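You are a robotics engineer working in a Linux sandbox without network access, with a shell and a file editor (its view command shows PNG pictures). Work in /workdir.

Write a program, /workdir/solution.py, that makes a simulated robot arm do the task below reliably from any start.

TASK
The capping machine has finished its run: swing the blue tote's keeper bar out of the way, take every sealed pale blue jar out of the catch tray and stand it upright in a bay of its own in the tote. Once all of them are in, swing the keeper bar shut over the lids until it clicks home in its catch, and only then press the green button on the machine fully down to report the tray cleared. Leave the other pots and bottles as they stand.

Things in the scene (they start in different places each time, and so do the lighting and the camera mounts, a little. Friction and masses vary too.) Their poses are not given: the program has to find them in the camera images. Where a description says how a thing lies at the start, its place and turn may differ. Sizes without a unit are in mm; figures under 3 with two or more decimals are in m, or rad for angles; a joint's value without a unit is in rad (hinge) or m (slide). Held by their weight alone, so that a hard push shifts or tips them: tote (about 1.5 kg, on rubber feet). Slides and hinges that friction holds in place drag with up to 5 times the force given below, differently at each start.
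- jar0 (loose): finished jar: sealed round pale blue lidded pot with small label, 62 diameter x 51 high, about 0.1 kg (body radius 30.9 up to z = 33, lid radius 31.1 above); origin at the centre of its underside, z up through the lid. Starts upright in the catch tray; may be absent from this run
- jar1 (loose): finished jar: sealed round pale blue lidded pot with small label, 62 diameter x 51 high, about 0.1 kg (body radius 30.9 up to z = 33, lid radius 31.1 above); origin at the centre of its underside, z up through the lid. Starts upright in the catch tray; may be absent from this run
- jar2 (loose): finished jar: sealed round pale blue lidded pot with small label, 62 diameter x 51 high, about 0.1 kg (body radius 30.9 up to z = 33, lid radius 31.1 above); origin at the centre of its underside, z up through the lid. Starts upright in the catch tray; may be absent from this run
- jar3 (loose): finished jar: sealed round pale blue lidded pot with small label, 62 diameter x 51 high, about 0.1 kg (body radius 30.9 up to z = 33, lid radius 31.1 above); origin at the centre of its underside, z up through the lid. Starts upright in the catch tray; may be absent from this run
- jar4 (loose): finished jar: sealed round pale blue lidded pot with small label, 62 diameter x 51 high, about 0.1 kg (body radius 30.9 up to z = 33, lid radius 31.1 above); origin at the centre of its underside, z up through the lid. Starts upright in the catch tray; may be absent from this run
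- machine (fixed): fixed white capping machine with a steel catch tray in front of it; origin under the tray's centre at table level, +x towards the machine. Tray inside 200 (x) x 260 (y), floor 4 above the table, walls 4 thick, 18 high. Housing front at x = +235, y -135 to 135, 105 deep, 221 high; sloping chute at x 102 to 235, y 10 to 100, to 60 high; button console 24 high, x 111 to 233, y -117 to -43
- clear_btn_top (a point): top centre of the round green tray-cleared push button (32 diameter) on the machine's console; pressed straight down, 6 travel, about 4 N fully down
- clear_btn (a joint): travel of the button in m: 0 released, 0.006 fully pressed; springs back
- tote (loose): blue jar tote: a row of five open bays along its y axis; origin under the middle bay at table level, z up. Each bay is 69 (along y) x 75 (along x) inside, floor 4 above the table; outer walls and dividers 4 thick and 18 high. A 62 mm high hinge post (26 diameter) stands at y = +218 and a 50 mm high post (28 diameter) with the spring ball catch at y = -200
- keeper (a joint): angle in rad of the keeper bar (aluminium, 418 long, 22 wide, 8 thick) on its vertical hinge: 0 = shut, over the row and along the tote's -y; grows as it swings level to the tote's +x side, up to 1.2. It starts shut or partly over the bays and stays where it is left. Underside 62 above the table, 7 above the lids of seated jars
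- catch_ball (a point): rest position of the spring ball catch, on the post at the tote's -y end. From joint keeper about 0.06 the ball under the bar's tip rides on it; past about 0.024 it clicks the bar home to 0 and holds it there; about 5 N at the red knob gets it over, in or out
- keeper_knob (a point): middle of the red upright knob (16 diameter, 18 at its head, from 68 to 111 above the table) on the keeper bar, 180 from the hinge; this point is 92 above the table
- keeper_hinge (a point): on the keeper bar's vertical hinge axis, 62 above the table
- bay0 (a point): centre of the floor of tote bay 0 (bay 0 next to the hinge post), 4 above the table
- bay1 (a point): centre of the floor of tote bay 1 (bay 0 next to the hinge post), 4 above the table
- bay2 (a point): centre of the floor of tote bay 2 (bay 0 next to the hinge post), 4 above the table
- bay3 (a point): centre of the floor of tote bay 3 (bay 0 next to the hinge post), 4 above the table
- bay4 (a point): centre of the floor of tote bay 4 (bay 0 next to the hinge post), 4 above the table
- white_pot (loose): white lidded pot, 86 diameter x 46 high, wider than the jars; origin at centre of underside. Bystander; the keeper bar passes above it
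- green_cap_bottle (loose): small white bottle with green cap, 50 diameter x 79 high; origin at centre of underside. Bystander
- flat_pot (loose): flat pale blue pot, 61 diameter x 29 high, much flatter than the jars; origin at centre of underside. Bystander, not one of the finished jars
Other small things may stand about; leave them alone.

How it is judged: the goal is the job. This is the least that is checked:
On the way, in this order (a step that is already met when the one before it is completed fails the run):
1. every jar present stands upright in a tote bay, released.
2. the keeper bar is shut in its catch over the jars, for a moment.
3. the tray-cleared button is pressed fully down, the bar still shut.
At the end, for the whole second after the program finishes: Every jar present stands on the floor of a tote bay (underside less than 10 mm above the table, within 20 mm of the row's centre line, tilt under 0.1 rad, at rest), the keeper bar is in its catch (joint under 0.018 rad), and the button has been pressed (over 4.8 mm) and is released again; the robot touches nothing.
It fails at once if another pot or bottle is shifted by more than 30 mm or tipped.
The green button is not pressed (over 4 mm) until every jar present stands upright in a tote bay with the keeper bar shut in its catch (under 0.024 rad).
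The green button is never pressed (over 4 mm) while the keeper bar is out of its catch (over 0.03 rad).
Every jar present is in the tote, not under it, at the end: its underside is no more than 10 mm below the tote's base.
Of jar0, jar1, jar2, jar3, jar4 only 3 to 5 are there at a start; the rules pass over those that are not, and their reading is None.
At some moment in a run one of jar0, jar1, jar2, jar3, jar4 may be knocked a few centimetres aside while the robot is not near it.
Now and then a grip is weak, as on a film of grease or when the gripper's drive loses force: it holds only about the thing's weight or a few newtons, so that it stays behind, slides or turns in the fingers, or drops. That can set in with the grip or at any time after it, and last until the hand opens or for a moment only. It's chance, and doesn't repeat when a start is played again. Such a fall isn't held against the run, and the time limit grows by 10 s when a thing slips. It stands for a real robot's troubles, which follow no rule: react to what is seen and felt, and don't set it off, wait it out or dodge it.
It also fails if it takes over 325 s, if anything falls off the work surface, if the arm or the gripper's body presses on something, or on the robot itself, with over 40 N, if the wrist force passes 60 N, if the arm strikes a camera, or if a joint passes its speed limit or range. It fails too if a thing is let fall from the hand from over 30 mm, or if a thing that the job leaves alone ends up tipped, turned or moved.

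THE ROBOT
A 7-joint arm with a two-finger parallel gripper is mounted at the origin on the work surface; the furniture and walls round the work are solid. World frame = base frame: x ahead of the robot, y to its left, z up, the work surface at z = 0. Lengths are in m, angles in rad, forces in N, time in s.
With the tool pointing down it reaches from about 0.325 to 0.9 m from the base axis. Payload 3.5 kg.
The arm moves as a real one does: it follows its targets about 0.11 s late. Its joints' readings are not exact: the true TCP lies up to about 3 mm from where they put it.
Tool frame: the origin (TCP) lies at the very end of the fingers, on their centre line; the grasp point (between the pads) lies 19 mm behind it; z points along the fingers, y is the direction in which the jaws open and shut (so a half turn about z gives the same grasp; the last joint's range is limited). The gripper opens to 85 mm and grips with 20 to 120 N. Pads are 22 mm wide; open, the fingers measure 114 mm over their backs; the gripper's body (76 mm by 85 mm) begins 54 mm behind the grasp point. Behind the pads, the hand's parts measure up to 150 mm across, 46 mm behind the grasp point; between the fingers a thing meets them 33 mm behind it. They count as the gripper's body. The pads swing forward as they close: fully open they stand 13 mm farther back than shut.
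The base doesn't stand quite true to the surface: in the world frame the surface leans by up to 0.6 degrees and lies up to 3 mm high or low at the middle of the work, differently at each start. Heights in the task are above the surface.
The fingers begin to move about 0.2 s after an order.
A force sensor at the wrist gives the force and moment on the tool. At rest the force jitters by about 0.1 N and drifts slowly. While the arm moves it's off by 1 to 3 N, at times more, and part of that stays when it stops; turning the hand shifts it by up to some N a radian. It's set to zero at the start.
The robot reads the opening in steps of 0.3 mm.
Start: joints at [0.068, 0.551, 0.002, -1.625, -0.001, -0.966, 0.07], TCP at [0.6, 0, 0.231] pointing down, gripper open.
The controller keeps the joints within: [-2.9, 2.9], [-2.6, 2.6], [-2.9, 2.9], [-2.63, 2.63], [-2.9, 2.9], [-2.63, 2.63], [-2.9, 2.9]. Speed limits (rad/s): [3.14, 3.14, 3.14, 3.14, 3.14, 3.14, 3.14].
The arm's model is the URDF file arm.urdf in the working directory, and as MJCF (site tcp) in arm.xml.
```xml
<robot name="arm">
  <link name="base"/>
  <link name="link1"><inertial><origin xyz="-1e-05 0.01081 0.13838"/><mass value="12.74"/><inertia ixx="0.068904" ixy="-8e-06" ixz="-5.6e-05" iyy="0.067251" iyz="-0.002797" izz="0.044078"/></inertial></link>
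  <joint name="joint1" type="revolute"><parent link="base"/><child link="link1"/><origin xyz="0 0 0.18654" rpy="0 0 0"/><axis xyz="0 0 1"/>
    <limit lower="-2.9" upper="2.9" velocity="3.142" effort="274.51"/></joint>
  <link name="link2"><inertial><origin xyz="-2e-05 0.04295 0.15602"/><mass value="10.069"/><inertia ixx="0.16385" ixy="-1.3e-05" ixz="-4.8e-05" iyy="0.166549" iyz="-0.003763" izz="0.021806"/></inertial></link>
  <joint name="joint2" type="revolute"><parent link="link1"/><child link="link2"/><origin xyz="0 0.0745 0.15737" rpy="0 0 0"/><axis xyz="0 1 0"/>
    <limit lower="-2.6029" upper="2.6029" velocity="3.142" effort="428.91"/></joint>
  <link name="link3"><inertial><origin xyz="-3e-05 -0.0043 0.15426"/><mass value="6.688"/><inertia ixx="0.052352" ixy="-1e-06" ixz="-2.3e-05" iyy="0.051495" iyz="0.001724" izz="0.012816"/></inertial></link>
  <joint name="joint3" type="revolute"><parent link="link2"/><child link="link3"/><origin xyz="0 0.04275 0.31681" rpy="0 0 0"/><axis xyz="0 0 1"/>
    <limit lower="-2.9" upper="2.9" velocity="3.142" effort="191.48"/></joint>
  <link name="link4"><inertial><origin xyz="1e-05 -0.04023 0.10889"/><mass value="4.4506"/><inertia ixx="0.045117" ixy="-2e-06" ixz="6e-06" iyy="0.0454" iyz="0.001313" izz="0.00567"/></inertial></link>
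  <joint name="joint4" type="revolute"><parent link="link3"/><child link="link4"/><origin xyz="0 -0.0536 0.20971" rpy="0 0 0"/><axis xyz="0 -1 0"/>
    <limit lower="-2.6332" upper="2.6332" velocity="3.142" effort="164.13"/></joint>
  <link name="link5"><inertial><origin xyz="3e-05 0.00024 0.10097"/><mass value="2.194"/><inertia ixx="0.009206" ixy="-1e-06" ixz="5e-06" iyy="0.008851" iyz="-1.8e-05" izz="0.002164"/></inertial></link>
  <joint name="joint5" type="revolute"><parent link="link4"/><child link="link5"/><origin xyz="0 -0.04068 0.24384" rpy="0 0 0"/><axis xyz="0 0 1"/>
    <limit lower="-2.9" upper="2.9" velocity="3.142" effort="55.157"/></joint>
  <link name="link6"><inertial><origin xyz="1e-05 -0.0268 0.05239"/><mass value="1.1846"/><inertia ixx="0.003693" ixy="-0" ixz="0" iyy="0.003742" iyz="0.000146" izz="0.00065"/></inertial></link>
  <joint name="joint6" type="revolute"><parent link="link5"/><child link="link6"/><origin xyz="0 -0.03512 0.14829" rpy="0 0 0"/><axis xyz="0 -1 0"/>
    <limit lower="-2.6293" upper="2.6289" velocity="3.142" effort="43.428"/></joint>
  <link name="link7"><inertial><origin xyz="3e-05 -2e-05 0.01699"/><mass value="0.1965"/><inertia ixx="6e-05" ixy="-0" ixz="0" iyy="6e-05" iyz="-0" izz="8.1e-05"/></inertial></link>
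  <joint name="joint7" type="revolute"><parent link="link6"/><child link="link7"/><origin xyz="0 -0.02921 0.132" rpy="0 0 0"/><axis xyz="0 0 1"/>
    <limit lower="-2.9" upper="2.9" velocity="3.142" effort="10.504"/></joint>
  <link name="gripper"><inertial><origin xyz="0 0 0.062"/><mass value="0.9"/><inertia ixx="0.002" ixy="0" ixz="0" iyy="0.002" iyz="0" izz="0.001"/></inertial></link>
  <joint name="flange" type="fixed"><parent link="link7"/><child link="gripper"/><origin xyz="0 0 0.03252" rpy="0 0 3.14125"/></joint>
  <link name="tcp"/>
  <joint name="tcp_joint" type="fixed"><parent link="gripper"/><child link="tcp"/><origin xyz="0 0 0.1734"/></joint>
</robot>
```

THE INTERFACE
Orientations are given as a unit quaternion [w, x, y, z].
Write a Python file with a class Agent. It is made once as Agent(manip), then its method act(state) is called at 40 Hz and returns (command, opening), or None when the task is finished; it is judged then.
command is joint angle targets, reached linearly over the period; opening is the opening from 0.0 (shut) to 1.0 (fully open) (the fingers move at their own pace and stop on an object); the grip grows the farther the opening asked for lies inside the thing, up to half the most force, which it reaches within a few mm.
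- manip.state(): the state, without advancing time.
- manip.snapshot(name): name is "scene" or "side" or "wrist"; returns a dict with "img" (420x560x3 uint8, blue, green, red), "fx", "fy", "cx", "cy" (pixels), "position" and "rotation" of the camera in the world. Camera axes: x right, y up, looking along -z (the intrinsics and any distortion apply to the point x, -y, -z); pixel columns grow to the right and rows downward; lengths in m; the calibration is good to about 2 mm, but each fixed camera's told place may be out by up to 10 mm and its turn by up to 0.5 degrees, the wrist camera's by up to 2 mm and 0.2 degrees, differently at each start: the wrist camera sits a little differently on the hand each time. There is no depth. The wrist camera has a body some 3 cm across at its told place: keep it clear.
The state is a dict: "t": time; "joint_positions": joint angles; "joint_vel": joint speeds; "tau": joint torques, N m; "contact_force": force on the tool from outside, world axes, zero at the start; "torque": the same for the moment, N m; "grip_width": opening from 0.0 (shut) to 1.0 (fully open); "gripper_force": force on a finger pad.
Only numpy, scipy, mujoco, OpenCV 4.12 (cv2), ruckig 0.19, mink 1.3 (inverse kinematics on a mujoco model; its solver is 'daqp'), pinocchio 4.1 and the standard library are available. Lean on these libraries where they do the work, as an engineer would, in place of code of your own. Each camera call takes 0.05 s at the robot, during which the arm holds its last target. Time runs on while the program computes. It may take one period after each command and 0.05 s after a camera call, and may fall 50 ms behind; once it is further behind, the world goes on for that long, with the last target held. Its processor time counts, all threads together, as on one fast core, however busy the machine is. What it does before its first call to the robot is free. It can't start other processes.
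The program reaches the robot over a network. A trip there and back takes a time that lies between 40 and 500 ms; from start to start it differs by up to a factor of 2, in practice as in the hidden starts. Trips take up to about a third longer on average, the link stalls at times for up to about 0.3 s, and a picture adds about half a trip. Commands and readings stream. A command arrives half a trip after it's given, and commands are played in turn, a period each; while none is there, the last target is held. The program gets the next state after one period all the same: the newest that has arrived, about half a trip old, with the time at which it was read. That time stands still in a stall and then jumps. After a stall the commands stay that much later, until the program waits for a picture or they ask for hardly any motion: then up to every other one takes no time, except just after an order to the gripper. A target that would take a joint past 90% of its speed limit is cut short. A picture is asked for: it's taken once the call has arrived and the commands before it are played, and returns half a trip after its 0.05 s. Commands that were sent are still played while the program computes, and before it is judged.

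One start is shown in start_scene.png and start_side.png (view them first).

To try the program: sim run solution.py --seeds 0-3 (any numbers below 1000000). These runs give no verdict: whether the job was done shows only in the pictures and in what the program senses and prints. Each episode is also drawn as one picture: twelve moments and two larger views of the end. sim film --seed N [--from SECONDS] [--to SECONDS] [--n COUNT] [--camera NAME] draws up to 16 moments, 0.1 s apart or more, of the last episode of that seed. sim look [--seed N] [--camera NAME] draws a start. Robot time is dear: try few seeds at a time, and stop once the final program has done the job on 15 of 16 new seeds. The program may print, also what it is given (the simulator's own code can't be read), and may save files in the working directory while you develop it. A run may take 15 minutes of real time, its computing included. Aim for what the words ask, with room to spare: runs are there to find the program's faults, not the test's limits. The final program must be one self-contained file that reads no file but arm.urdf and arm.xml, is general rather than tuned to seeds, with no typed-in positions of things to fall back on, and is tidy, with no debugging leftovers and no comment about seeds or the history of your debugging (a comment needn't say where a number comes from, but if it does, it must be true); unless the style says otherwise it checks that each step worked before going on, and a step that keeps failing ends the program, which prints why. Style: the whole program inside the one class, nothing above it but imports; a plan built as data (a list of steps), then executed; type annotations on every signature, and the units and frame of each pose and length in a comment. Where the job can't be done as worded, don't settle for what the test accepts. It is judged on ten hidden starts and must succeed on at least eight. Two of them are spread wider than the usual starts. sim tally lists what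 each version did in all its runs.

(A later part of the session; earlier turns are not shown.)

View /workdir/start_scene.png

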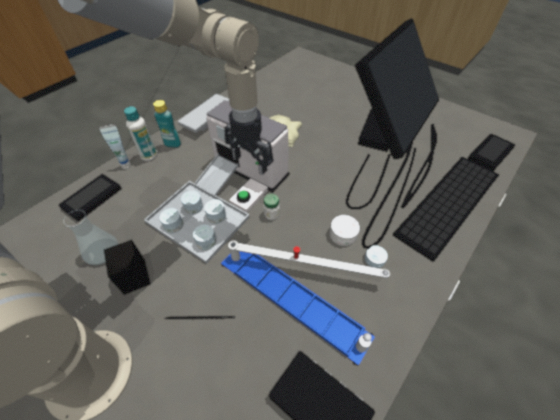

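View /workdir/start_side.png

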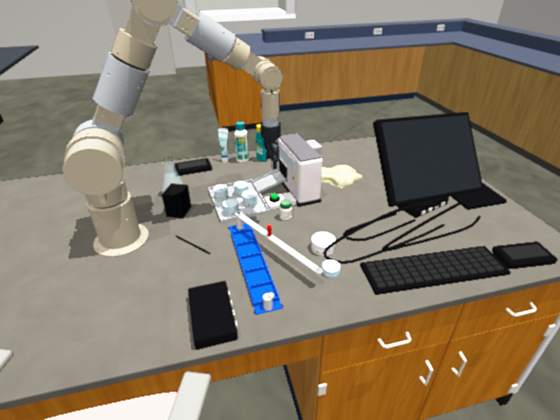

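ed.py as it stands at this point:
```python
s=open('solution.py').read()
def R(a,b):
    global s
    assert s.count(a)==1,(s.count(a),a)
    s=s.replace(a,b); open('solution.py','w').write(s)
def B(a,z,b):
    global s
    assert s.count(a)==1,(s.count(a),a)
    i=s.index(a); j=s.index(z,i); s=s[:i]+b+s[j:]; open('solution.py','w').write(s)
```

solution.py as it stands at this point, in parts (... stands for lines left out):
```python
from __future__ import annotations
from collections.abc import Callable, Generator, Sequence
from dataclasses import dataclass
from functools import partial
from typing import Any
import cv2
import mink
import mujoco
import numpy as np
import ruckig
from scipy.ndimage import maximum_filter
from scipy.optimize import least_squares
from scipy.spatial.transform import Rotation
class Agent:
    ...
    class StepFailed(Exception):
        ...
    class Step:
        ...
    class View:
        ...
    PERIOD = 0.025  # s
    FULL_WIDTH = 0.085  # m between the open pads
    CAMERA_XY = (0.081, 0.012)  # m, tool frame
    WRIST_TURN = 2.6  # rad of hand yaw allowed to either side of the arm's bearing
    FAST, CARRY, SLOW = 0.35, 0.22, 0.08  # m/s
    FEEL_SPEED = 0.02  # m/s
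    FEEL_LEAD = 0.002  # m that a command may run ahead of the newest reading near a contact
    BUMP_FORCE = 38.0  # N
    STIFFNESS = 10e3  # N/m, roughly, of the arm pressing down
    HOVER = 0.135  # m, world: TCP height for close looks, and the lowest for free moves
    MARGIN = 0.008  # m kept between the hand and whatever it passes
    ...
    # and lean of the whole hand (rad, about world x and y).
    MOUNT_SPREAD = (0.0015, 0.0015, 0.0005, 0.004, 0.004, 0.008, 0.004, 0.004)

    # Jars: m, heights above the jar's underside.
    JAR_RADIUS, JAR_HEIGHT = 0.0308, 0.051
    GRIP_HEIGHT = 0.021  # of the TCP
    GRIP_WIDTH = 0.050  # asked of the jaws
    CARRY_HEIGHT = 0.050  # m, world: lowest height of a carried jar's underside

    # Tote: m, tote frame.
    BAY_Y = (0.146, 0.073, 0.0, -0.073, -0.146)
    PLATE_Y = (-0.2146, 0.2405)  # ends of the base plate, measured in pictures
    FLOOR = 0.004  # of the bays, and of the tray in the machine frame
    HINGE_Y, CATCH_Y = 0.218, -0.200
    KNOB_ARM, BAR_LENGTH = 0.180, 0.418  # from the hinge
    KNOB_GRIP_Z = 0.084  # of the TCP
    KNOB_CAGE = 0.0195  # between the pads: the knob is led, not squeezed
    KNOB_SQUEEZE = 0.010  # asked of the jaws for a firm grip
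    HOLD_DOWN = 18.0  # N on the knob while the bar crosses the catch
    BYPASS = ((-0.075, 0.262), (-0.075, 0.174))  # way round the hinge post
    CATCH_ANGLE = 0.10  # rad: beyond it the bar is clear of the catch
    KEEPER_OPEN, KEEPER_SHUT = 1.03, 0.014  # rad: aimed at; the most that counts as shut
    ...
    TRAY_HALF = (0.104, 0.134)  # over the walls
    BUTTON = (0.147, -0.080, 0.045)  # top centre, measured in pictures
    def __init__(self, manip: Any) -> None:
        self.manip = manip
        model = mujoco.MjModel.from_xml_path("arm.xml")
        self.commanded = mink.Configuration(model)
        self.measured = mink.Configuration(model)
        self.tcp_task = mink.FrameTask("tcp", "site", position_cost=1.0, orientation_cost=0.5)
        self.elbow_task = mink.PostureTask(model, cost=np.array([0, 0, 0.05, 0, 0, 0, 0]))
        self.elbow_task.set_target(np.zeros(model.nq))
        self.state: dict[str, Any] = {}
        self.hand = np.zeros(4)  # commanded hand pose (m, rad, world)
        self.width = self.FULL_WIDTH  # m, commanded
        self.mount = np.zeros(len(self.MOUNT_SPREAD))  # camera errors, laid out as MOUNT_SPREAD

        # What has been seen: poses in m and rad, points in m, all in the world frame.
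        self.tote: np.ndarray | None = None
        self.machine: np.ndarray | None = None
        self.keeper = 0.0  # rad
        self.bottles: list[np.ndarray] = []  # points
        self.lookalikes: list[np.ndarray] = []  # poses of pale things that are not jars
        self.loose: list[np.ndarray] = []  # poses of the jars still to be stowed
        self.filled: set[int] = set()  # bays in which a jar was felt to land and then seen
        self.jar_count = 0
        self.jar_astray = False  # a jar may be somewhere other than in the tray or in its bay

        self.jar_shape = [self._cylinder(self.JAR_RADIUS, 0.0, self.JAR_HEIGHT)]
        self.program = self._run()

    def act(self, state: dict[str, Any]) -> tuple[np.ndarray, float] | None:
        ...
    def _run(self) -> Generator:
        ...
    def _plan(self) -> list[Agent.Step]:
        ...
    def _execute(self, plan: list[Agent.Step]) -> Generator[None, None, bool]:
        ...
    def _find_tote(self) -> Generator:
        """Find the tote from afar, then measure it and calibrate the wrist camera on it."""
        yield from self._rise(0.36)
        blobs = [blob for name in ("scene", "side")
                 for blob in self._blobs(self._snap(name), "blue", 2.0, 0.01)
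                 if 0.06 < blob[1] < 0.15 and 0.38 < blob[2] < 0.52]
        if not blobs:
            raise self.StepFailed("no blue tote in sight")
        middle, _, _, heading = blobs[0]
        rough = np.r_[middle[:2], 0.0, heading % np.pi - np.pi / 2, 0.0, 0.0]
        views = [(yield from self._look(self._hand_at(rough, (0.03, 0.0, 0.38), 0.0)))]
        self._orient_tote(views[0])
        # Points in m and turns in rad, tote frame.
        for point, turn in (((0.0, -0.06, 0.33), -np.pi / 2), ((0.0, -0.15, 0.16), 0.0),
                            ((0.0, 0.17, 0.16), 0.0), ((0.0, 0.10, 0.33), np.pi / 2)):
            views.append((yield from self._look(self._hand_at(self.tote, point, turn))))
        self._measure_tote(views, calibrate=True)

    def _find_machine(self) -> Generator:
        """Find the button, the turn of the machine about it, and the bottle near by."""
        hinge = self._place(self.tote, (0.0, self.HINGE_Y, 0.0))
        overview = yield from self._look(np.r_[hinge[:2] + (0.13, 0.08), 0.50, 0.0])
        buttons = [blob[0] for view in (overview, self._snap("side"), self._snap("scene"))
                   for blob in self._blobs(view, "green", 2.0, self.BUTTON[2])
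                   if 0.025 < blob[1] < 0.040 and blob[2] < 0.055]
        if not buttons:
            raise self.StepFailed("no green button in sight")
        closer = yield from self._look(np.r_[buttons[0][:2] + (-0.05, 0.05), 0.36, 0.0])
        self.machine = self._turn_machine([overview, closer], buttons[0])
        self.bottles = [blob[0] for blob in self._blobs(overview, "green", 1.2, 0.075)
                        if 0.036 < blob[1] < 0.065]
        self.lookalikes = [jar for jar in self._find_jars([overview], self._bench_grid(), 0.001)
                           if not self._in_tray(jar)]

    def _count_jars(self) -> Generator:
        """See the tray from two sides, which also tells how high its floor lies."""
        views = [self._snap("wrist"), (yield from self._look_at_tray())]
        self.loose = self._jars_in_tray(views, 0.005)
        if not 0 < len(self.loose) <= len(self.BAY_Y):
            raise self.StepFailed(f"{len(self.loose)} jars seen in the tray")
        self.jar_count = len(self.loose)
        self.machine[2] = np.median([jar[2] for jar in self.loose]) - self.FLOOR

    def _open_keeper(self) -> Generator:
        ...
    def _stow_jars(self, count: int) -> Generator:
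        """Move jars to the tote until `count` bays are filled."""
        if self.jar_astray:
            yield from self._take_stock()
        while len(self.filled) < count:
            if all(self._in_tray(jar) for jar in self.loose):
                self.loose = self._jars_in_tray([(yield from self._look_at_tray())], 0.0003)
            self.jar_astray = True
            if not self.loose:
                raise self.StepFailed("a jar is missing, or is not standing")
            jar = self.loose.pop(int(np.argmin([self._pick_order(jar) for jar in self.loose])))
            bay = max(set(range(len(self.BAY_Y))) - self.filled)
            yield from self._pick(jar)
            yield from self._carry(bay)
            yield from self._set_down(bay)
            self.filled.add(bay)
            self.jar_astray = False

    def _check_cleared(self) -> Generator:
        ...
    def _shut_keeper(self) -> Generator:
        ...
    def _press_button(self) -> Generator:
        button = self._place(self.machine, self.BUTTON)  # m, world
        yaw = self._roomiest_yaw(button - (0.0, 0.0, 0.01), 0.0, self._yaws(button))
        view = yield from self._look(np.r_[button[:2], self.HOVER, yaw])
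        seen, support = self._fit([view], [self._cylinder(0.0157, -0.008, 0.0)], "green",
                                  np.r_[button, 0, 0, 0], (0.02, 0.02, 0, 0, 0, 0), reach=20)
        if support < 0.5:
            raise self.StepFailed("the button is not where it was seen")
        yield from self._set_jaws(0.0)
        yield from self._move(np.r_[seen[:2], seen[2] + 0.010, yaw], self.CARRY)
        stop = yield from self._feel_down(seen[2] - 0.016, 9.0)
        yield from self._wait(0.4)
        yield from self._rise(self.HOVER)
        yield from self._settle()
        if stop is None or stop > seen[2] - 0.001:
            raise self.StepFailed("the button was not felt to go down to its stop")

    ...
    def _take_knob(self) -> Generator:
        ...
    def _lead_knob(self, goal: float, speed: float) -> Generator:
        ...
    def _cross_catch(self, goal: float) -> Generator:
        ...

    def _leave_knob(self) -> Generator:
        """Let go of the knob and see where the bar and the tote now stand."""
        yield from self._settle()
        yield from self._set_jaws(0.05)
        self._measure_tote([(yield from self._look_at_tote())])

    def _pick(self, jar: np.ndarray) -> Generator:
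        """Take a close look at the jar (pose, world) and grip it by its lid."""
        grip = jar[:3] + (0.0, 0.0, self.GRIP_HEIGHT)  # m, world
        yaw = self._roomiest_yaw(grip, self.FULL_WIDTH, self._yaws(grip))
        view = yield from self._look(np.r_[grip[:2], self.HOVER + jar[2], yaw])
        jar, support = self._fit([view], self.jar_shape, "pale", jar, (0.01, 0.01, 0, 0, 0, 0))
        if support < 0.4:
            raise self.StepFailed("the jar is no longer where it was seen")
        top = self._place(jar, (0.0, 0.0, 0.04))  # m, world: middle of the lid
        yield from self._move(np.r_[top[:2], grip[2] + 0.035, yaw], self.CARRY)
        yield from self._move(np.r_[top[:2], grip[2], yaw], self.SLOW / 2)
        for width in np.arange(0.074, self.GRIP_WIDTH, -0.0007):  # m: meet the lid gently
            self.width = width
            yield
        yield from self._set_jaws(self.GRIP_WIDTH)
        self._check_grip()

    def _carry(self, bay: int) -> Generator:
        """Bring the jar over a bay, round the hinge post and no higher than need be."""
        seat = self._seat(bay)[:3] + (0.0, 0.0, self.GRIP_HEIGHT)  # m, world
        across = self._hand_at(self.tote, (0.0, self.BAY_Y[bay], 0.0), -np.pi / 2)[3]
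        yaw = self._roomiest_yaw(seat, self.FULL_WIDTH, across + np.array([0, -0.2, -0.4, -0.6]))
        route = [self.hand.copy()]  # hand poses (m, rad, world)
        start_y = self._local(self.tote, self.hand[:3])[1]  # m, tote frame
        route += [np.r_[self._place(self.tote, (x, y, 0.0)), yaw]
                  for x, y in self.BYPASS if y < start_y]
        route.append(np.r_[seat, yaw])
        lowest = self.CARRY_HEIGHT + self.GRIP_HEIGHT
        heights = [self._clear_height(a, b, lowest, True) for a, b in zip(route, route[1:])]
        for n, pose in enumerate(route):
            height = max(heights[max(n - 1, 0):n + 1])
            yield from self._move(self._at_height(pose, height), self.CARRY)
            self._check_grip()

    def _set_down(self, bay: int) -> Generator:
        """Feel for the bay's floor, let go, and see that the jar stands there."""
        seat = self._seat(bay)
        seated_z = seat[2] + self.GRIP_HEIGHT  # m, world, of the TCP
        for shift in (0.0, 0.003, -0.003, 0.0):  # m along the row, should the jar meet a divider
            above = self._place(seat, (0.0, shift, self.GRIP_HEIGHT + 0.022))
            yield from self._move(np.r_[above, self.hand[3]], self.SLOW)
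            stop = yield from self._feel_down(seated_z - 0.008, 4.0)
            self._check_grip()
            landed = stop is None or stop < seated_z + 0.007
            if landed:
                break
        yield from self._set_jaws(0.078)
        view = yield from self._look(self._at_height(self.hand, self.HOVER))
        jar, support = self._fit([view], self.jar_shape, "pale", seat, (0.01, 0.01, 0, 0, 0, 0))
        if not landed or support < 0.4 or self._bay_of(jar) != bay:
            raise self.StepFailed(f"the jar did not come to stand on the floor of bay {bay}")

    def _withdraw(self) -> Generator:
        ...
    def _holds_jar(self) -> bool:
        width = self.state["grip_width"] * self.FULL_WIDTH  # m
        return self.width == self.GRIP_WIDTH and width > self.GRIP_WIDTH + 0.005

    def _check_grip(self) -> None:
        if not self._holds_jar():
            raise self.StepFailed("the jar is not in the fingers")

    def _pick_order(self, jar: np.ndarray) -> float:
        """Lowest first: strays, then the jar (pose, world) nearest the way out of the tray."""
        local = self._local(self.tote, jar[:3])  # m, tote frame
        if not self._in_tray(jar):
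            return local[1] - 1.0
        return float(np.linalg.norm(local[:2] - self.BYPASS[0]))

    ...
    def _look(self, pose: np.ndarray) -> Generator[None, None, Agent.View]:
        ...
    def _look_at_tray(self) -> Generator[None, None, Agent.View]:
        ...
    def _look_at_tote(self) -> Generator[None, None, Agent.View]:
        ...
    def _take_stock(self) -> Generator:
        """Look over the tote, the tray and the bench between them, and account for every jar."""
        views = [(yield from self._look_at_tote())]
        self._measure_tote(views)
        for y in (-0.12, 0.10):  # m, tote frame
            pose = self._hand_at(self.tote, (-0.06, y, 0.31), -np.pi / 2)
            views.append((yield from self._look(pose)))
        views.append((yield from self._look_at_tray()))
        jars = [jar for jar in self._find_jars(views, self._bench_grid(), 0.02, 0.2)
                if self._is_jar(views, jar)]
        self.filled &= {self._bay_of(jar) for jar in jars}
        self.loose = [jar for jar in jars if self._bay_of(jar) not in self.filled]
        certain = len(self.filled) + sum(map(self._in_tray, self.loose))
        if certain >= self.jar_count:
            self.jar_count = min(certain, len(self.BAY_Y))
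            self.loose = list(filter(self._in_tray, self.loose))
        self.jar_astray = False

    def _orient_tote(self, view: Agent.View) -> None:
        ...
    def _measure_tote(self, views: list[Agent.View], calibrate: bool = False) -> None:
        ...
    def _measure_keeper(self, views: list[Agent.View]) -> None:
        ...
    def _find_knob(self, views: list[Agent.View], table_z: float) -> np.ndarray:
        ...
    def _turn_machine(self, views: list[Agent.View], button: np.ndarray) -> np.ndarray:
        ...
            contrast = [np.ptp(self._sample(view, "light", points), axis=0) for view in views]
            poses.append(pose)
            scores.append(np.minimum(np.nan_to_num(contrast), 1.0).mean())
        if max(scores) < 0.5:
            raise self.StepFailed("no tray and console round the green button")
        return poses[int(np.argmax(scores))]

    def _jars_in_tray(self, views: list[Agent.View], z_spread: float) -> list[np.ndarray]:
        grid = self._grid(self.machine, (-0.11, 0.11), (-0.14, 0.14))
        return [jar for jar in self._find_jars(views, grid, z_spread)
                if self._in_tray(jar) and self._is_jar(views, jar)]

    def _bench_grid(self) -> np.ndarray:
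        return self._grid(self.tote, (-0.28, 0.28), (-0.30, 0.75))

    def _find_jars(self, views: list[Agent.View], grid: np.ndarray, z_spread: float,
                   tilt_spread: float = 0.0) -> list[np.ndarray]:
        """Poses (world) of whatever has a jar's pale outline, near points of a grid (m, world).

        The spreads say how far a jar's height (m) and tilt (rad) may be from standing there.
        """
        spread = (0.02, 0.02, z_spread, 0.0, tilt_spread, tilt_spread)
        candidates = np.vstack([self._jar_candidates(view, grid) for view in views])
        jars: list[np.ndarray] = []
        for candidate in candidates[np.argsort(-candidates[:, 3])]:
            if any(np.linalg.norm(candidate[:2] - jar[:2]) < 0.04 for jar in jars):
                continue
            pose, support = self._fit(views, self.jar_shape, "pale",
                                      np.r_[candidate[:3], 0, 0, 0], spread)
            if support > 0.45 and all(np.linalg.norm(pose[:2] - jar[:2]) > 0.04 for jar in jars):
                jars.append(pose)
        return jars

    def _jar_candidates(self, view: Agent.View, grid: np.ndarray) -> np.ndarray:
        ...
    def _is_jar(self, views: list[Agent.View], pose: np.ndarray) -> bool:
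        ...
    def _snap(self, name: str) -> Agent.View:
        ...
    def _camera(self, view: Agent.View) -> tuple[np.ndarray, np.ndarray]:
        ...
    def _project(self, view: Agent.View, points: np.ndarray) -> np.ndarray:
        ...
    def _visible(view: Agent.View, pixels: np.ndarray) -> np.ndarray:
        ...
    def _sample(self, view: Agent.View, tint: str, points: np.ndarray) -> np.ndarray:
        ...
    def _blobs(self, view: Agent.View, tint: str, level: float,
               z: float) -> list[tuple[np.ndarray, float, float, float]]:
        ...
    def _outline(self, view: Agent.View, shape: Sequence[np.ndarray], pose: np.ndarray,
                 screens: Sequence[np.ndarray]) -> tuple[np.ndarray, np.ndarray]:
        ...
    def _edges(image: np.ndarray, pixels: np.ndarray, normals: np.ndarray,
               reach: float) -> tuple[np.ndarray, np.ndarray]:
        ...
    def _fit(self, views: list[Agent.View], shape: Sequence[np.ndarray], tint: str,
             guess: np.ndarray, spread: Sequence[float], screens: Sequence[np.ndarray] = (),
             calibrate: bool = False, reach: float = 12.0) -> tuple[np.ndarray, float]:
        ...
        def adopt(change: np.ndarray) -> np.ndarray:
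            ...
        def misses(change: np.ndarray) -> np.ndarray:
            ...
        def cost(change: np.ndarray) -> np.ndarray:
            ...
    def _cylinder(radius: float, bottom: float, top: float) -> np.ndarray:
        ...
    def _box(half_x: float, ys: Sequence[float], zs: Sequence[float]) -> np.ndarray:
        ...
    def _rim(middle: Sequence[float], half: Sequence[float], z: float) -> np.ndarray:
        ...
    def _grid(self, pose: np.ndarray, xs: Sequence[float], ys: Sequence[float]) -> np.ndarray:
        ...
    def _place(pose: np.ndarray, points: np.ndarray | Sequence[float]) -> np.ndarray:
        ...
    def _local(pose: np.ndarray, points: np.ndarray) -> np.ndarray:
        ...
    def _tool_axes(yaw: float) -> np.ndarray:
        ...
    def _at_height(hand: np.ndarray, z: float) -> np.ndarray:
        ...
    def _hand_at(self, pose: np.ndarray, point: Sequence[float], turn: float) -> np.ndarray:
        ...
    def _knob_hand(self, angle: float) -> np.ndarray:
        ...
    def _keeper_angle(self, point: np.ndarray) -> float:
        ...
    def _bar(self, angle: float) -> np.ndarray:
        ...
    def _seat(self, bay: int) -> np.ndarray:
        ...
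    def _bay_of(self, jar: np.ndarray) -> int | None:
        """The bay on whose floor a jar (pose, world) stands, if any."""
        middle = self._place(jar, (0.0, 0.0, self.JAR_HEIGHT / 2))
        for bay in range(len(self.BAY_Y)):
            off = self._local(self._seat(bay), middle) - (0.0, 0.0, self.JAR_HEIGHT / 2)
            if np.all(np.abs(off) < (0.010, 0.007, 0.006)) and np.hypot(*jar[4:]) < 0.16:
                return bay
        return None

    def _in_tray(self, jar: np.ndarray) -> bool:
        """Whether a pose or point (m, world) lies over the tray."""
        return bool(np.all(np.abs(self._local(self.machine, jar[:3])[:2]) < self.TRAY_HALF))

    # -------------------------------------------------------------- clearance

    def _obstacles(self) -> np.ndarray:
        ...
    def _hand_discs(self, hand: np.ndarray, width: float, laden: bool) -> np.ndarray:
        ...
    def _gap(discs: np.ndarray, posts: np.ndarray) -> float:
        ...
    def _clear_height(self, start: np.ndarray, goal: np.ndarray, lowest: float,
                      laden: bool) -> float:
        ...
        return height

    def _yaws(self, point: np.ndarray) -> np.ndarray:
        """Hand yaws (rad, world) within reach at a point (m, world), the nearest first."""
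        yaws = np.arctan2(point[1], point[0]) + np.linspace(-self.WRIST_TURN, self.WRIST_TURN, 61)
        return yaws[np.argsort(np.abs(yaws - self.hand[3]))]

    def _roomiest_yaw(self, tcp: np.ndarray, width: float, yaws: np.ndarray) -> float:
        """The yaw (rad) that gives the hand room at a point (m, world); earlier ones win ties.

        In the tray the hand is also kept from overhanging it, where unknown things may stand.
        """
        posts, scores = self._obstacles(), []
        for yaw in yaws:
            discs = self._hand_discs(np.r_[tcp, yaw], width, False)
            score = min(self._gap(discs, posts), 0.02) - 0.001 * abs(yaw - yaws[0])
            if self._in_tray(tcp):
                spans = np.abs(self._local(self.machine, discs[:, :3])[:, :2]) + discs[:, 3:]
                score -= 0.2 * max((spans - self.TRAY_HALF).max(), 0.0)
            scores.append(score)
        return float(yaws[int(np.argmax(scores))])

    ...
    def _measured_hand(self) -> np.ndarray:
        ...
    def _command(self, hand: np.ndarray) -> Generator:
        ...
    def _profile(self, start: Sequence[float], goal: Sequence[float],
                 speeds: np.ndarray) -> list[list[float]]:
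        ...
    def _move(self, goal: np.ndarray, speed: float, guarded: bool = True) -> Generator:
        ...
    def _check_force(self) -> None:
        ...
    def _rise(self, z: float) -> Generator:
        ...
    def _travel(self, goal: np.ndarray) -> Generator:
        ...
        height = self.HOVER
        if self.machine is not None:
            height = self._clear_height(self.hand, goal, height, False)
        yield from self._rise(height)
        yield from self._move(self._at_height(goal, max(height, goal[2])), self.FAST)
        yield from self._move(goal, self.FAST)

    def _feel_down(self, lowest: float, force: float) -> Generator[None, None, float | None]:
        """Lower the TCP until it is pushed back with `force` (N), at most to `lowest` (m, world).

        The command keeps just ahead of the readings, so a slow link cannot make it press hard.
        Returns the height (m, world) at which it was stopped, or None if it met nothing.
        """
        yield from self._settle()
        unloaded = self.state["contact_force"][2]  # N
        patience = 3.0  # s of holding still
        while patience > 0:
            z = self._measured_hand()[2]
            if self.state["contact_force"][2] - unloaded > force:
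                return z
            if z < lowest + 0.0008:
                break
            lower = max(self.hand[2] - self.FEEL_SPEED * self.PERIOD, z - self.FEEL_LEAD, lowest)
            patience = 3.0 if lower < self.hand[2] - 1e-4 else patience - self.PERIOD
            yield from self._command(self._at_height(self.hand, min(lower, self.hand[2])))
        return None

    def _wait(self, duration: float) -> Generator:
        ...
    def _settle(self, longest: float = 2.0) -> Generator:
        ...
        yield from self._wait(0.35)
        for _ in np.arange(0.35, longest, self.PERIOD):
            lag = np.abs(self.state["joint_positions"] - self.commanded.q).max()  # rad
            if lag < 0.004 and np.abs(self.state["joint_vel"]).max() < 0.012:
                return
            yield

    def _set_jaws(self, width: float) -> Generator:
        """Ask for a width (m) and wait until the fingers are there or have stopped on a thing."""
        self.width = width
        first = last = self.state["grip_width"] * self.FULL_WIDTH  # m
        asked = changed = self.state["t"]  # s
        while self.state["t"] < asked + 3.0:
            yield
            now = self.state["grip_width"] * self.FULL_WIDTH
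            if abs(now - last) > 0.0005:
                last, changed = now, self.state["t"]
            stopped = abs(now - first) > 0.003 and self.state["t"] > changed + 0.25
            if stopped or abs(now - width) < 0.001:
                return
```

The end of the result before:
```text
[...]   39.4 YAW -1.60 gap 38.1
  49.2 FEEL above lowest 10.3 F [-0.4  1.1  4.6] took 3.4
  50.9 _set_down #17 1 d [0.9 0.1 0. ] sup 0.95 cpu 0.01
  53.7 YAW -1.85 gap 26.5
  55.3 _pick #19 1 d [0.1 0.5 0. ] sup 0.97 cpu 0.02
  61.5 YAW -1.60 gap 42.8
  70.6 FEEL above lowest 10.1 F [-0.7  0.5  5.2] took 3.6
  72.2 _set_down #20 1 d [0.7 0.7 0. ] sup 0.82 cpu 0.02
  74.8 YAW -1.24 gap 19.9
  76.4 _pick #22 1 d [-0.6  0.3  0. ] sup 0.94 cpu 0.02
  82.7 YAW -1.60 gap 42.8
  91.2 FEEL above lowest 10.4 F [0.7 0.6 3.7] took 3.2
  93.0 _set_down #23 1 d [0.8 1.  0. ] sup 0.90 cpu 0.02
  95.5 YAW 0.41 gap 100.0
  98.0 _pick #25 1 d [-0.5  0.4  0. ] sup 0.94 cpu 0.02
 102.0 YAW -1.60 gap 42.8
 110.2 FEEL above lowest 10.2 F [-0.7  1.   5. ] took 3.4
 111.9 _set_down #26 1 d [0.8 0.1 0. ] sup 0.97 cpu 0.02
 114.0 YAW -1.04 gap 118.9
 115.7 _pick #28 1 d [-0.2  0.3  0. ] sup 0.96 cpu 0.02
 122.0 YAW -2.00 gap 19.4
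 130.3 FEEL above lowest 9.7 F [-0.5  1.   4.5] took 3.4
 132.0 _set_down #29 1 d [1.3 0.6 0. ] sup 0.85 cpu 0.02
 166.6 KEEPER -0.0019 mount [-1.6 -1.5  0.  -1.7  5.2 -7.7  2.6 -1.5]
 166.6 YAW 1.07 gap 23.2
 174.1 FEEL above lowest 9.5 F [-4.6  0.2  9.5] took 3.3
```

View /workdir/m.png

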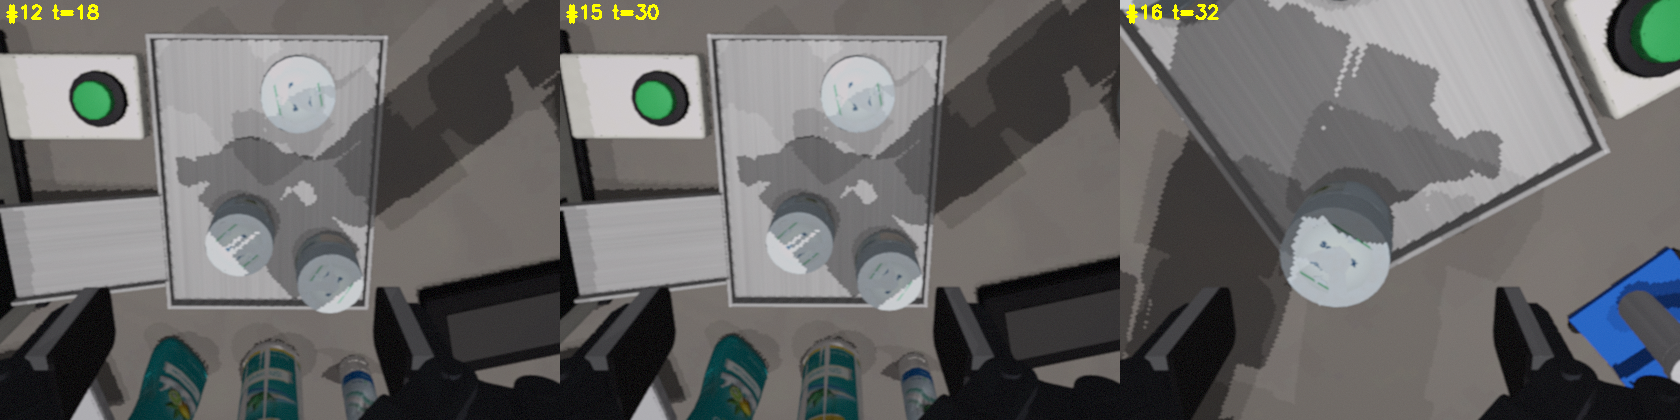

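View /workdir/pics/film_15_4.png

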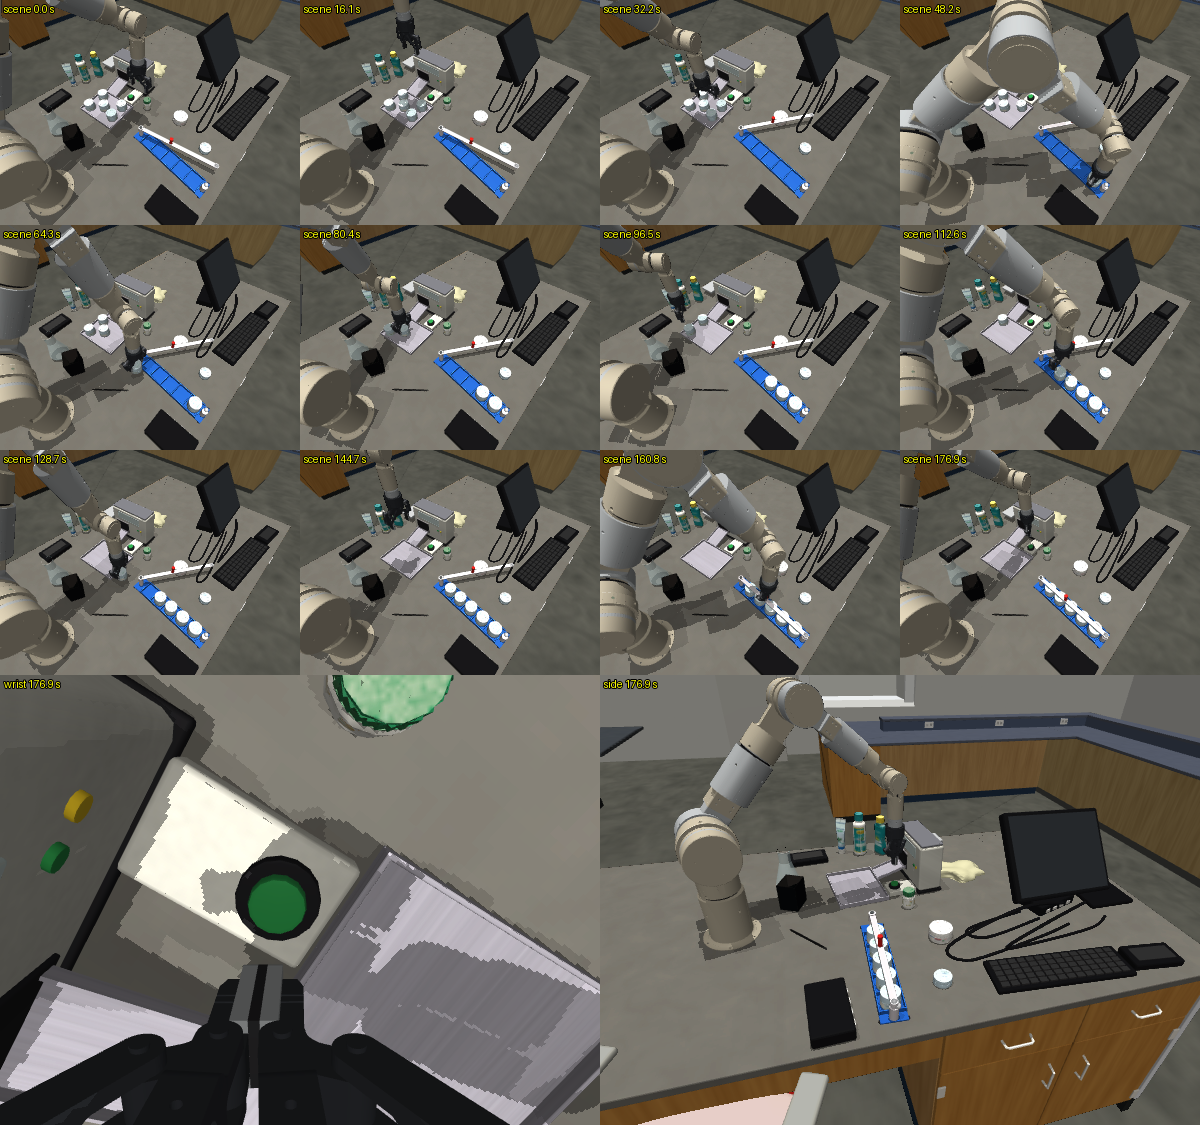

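```bash
cd /workdir; grep _is_jar data/r_225520.log | tail -4; python3 - <<'E'
from ed import *
B('''    def _pick(self''','''    def _carry(''','''    def _pick(self, jar: np.ndarray) -> Generator:
        """Take a close look at the jar (pose, world) and grip it by its lid."""
        yaw, _ = self._grip_yaw(jar)
        view = yield from self._look(np.r_[jar[:2], self.HOVER + jar[2], yaw])
        jar, support = self._fit([view], self.jar_shape, "pale", jar, self.SLIDE)
        if support < 0.4:
            raise self.StepFailed("the jar is no longer where it was seen")
        # A knock or a fall may have left it perched on a wall.
        perched, _ = self._fit([view, *self.sightings], self.jar_shape, "pale", jar, self.PERCH)
        if abs(perched[2] - jar[2]) > 0.004 or np.hypot(*perched[4:]) > self.LEANING:
            jar = perched
        yaw, gap = self._grip_yaw(jar)
        if gap < 0.0:
            raise self.StepFailed("there is no room for the fingers round the jar")
        lid = self._place(jar, (0.0, 0.0, 0.04))  # m, world
        grip = np.r_[lid[:2], jar[2] + self.GRIP_HEIGHT, yaw]  # hand pose (m, rad, world)
        yield from self._move(self._at_height(grip, self.hand[2]), self.CARRY)
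        yield from self._move(self._at_height(grip, grip[2] + 0.035), self.CARRY)
        yield from self._move(grip, self.SLOW / 2)
        yield from self._set_jaws(self.GRIP_WIDTH, 0.028)
        self._check_grip()

''')
B('''    def _pick_order(''','''    # ------''','''    def _pick_order(self, jar: np.ndarray) -> tuple[bool, bool, float]:
        """Sort key of a jar (pose, world): not hemmed in, then strays, then nearest the way out."""
        local = self._local(self.tote, jar[:3])  # m, tote frame
        return (self._grip_yaw(jar)[1] < 0.004, self._in_tray(jar),
                float(np.linalg.norm(local[:2] - self.BYPASS[0])))

''')
R("""            jar = self.loose.pop(int(np.argmin([self._pick_order(jar) for jar in self.loose])))
""","""            jar = min(self.loose, key=self._pick_order)
            self.loose = [other for other in self.loose if other is not jar]
""")
R("""                self.loose = self._jars_in_tray([(yield from self._look_at_tray())], 0.0003)
""","""                self.sightings = [(yield from self._look_at_tray())]
                self.loose = self._jars_in_tray(self.sightings, self.SLIDE) or self.loose
""")
R("self._jars_in_tray(views, 0.005)","self._jars_in_tray(views, (0.02, 0.02, 0.005, 0, 0, 0))")
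R("def _jars_in_tray(self, views: list[Agent.View], z_spread: float)","def _jars_in_tray(self, views: list[Agent.View], spread: Sequence[float])")
R("self._find_jars(views, grid, z_spread)","self._find_jars(views, grid, spread)")
B("    def _find_jars(","        candidates = ",'''    def _find_jars(self, views: list[Agent.View], grid: np.ndarray,
                   spread: Sequence[float]) -> list[np.ndarray]:
        """Poses (world) of whatever has a jar's pale outline, near points of a grid (m, world)."""
''')
R("self._bench_grid(), 0.02, 0.2)","self._bench_grid(), self.PERCH)")
R("""        self.lookalikes = [jar for jar in self._find_jars([overview], self._bench_grid(), 0.001)
                           if not self._in_tray(jar)]
""","""        self.lookalikes = [jar for view in (overview, *self.sightings)
                           for jar in self._find_jars([view], self._bench_grid(), self.SLIDE)
                           if not self._in_tray(jar) and not self._over_tote(jar)]
        self.sightings = [closer]
""")
R("""        self._measure_tote(views, calibrate=True)
""","""        self._measure_tote(views, calibrate=True)
        self.sightings = views
""")
R("""[self._snap("wrist"), (yield from self._look_at_tray())]""","""[*self.sightings, (yield from self._look_at_tray())]""")
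R('''    def _in_tray(''','''    def _over_tote(self, jar: np.ndarray) -> bool:
        """Whether a pose or point (m, world) lies over the tote or next to it."""
        return bool(np.all(np.abs(self._local(self.tote, jar[:3])[:2]) < (0.06, 0.27)))

    def _in_tray(''')
R("""        self.filled: set[int] = set()  # bays in which a jar was felt to land and then seen
""","""        self.sightings: list[Agent.View] = []  # the latest survey pictures
        self.filled: set[int] = set()  # bays in which a jar was seen standing
""")
R("""        self.filled &= {self._bay_of(jar) for jar in jars}
""","""        self.filled = {self._bay_of(jar) for jar in jars} - {None}
""")
R("""        views.append((yield from self._look_at_tray()))
""","""        between = self._local(self.tote, self.machine[:3]) * (0.5, 0.55, 0.0) + (-0.04, 0.0, 0.31)
        views.append((yield from self._look(self._hand_at(self.tote, between, -np.pi / 2))))
        views.append((yield from self._look_at_tray()))
        self.sightings = views
""")
import ed
ed.s=ed.s.replace("(0.01, 0.01, 0, 0, 0, 0)","self.SLIDE").replace("(0.02, 0.02, 0, 0, 0, 0)","self.SLIDE")
R("""
    # Jars: m""","""    # Spread of a pose (m, rad) about its guess: for a thing that stands flat, and one that may not.
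    SLIDE = (0.02, 0.02, 0.0, 0.0, 0.0, 0.0)
    PERCH = (0.02, 0.02, 0.02, 0.0, 0.2, 0.2)

    # Jars: m""")
R("""    CARRY_HEIGHT =""","""    LEANING = 0.13  # rad of measured tilt beyond which a jar is not standing flat
    CARRY_HEIGHT =""")
R("np.hypot(*jar[4:]) < 0.16","np.hypot(*jar[4:]) < self.LEANING")
R("self.GRIP_HEIGHT + 0.022","self.GRIP_HEIGHT + 0.025")
B("    def _roomiest_yaw(","    # ------",'''    def _roomiest_yaw(self, tcp: np.ndarray, width: float, yaws: np.ndarray) -> tuple[float, float]:
        """The yaw (rad) that gives the hand room at a point (m, world), and that room (m).

        Earlier yaws win ties. In the tray the hand is also kept from overhanging it,
        where unknown things may stand.
        """
        posts, choices = self._obstacles(), []
        posts = posts[np.linalg.norm(posts[:, :2] - tcp[:2], axis=1) > 0.015]  # not the target
        for yaw in yaws:
            discs = self._hand_discs(np.r_[tcp, yaw], width, False)
            gap = self._gap(discs, posts)
            score = min(gap, 0.02) - 0.001 * abs(yaw - yaws[0])
            if self._in_tray(tcp):
                spans = np.abs(self._local(self.machine, discs[:, :3])[:, :2]) + discs[:, 3:]
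                score -= 0.2 * max((spans - self.TRAY_HALF).max(), 0.0)
            choices.append((min(gap, 0.006), score, float(yaw), gap))
        return max(choices)[2:]

    def _grip_yaw(self, jar: np.ndarray) -> tuple[float, float]:
        """The hand yaw (rad, world) for gripping a jar (pose, world), and the room it leaves (m)."""
        tcp = jar[:3] + (0.0, 0.0, self.GRIP_HEIGHT)  # m, world
        yaws = self._yaws(tcp)
        if np.hypot(*jar[4:]) > self.LEANING:  # jaws that close along the lean set it upright
            lean = self._place(jar, (0.0, 0.0, 1.0)) - jar[:3]
            along = np.abs(np.cos(yaws - np.arctan2(lean[1], lean[0]))) < 0.3
            yaw, gap = self._roomiest_yaw(tcp, self.FULL_WIDTH, yaws[along])
            if gap > 0.004:
                return yaw, gap
        return self._roomiest_yaw(tcp, self.FULL_WIDTH, yaws)

''')
R("yaw = self._roomiest_yaw(button","yaw, _ = self._roomiest_yaw(button")
R("yaw = self._roomiest_yaw(seat, self.FULL_WIDTH, across + np.array([0, -0.2, -0.4, -0.6]))","yaw, _ = self._roomiest_yaw(seat, self.FULL_WIDTH, across - np.arange(0.0, 0.7, 0.2))")
B("    def _set_jaws(","            now = ",'''    def _set_jaws(self, width: float, speed: float = 1.0) -> Generator:
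        """Ask for a width (m) at a speed (m/s); wait until the fingers are there or are stopped."""
        first = last = self.state["grip_width"] * self.FULL_WIDTH  # m
        periods = int(abs(width - self.width) / (speed * self.PERIOD))
        for self.width in np.linspace(self.width, width, periods + 2)[1:]:
            yield
        asked = changed = self.state["t"]  # s
        while self.state["t"] < asked + 3.0:
            yield
''')
d=open('devtail.py').read()
i=d.index("    def _roomiest_yaw"); j=d.index("    def _feel_down")
d=d[:i]+"""    def _grip_yaw(s,j):
        r=super()._grip_yaw(j); s.L('YAW %.2f gap %.4f'%r); return r
"""+d[j:]
open('devtail.py','w').write(d)
E
cat > droptail.py <<'E'
    def _carry(s,bay):
        if not hasattr(s,'rng'): s.rng=np.random.default_rng(int(s.tote[0]*1e6)); s.done=set()
        g=super()._carry(bay)
        if bay in s.done or s.state['t']>215: yield from g; return
        s.done.add(bay); n=int(s.rng.uniform(35,200)); k=0
        for _ in g:
            k+=1
            if k==n: s.fake=10; print('drop at',s.state['t'],s._local(s.tote,s.hand[:3])*1e3)
            yield
    _act=act
    def act(s,st):
        r=s._act(st)
        if r is not None and getattr(s,'fake',0)>0: s.fake-=1; return r[0],.066/.085
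        if st['t']>315 and not hasattr(s,'dd'): s.dd=1; s.dump()
        return r
    def _plan(s): return super()._plan()[:-2]
E
cat solution.py devtail.py droptail.py > dev2.py; sim run dev2.py --seeds 8-10
```

```text
 113.0 _is_jar #33 4 [ 587.4 -236.     5.7    0.   -10.8    9.4] d [-0. -0.  0.] sup 0.89 cpu 0.01
 113.0 _is_jar #33 4 [ 587.4 -236.1    3.8    0.     0.     0. ] d [ 0.  -0.1 -1. ] sup 0.55 cpu 0.05
 113.0 _is_jar #33 4 [ 708.2 -394.4    1.6    0.    45.  -390.7] d [-0. -0.  0.] sup 0.64 cpu 0.00
 113.0 _is_jar #33 4 [ 707.8 -390.8    1.7    0.     0.     0. ] d [-0.5  3.6 -3.1] sup 1.00 cpu 0.04
seed 8: ran (236.27 s, 6.24 s of it while the program computed)
  peaks (forces smoothed over 0.04 s; joint_speed as a share of its limit): {'wrist_N': 44.6, 'joint_speed': 0.67}
  printed:
    drop at 40.4417 [ -3.5 429.1  71.4]
    43 s: 'stow jar 1', try 1: the jar is not in the fingers
    drop at 82.1833 [-73.8 518.7  71.3]
    84 s: 'stow jar 2', try 1: the jar is not in the fingers
    100 s: 'stow jar 2', try 2: the hand met a force of 41 N
    log 318247
    drop at 143.025 [-64.8 410.2  71.4]
    144 s: 'stow jar 3', try 1: the jar is not in the fingers
    drop at 180.775 [-30.5 424.2  71.4]
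    182 s: 'stow jar 4', try 1: the jar is not in the fingers
    199 s: 'stow jar 4', try 2: the jar is not in the fingers
    Done: 4 jars stowed, keeper bar shut, button pressed.
    log 318247
seed 9: ran (94.12 s, 2.0 s of it while the program computed)
  peaks (forces smoothed over 0.04 s; joint_speed as a share of its limit): {'wrist_N': 28.86, 'joint_speed': 0.67}
  printed:
    35 s: 'stow jar 1', try 1: the hand met a force of 38 N
    Done: 2 jars stowed, keeper bar shut, button pressed.
    log 411245
seed 10: ran (246.13 s, 6.32 s of it while the program computed)
  peaks (forces smoothed over 0.04 s; joint_speed as a share of its limit): {'wrist_N': 26.44, 'joint_speed': 0.66}
  printed:
    drop at 40.375 [ 21.2 319.6  68.6]
    42 s: 'stow jar 1', try 1: the jar is not in the fingers
    drop at 80.7583 [-25.    9.5  70.1]
    87 s: 'stow jar 2', try 1: the jar is not in the fingers
    118 s: 'stow jar 2', try 2: the jar did not come to stand on the floor of bay 3
    150 s: 'stow jar 2', try 3: the jar did not come to stand on the floor of bay 3
    drop at 169.8083 [-75.  259.4  92.9]
    171 s: 'stow jar 3', try 1: the jar is not in the fingers
    drop at 209.0083 [-59.6 279.9  68.7]
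    210 s: 'stow jar 4', try 1: the jar is not in the fingers
    Done: 4 jars stowed, keeper bar shut, button pressed.
    log 338738
seed 8 drawn, picture: /workdir/pics/film_18_8.png
seed 9 drawn, picture: /workdir/pics/film_18_9.png
seed 10 drawn, picture: /workdir/pics/film_18_10.png
3 run
```

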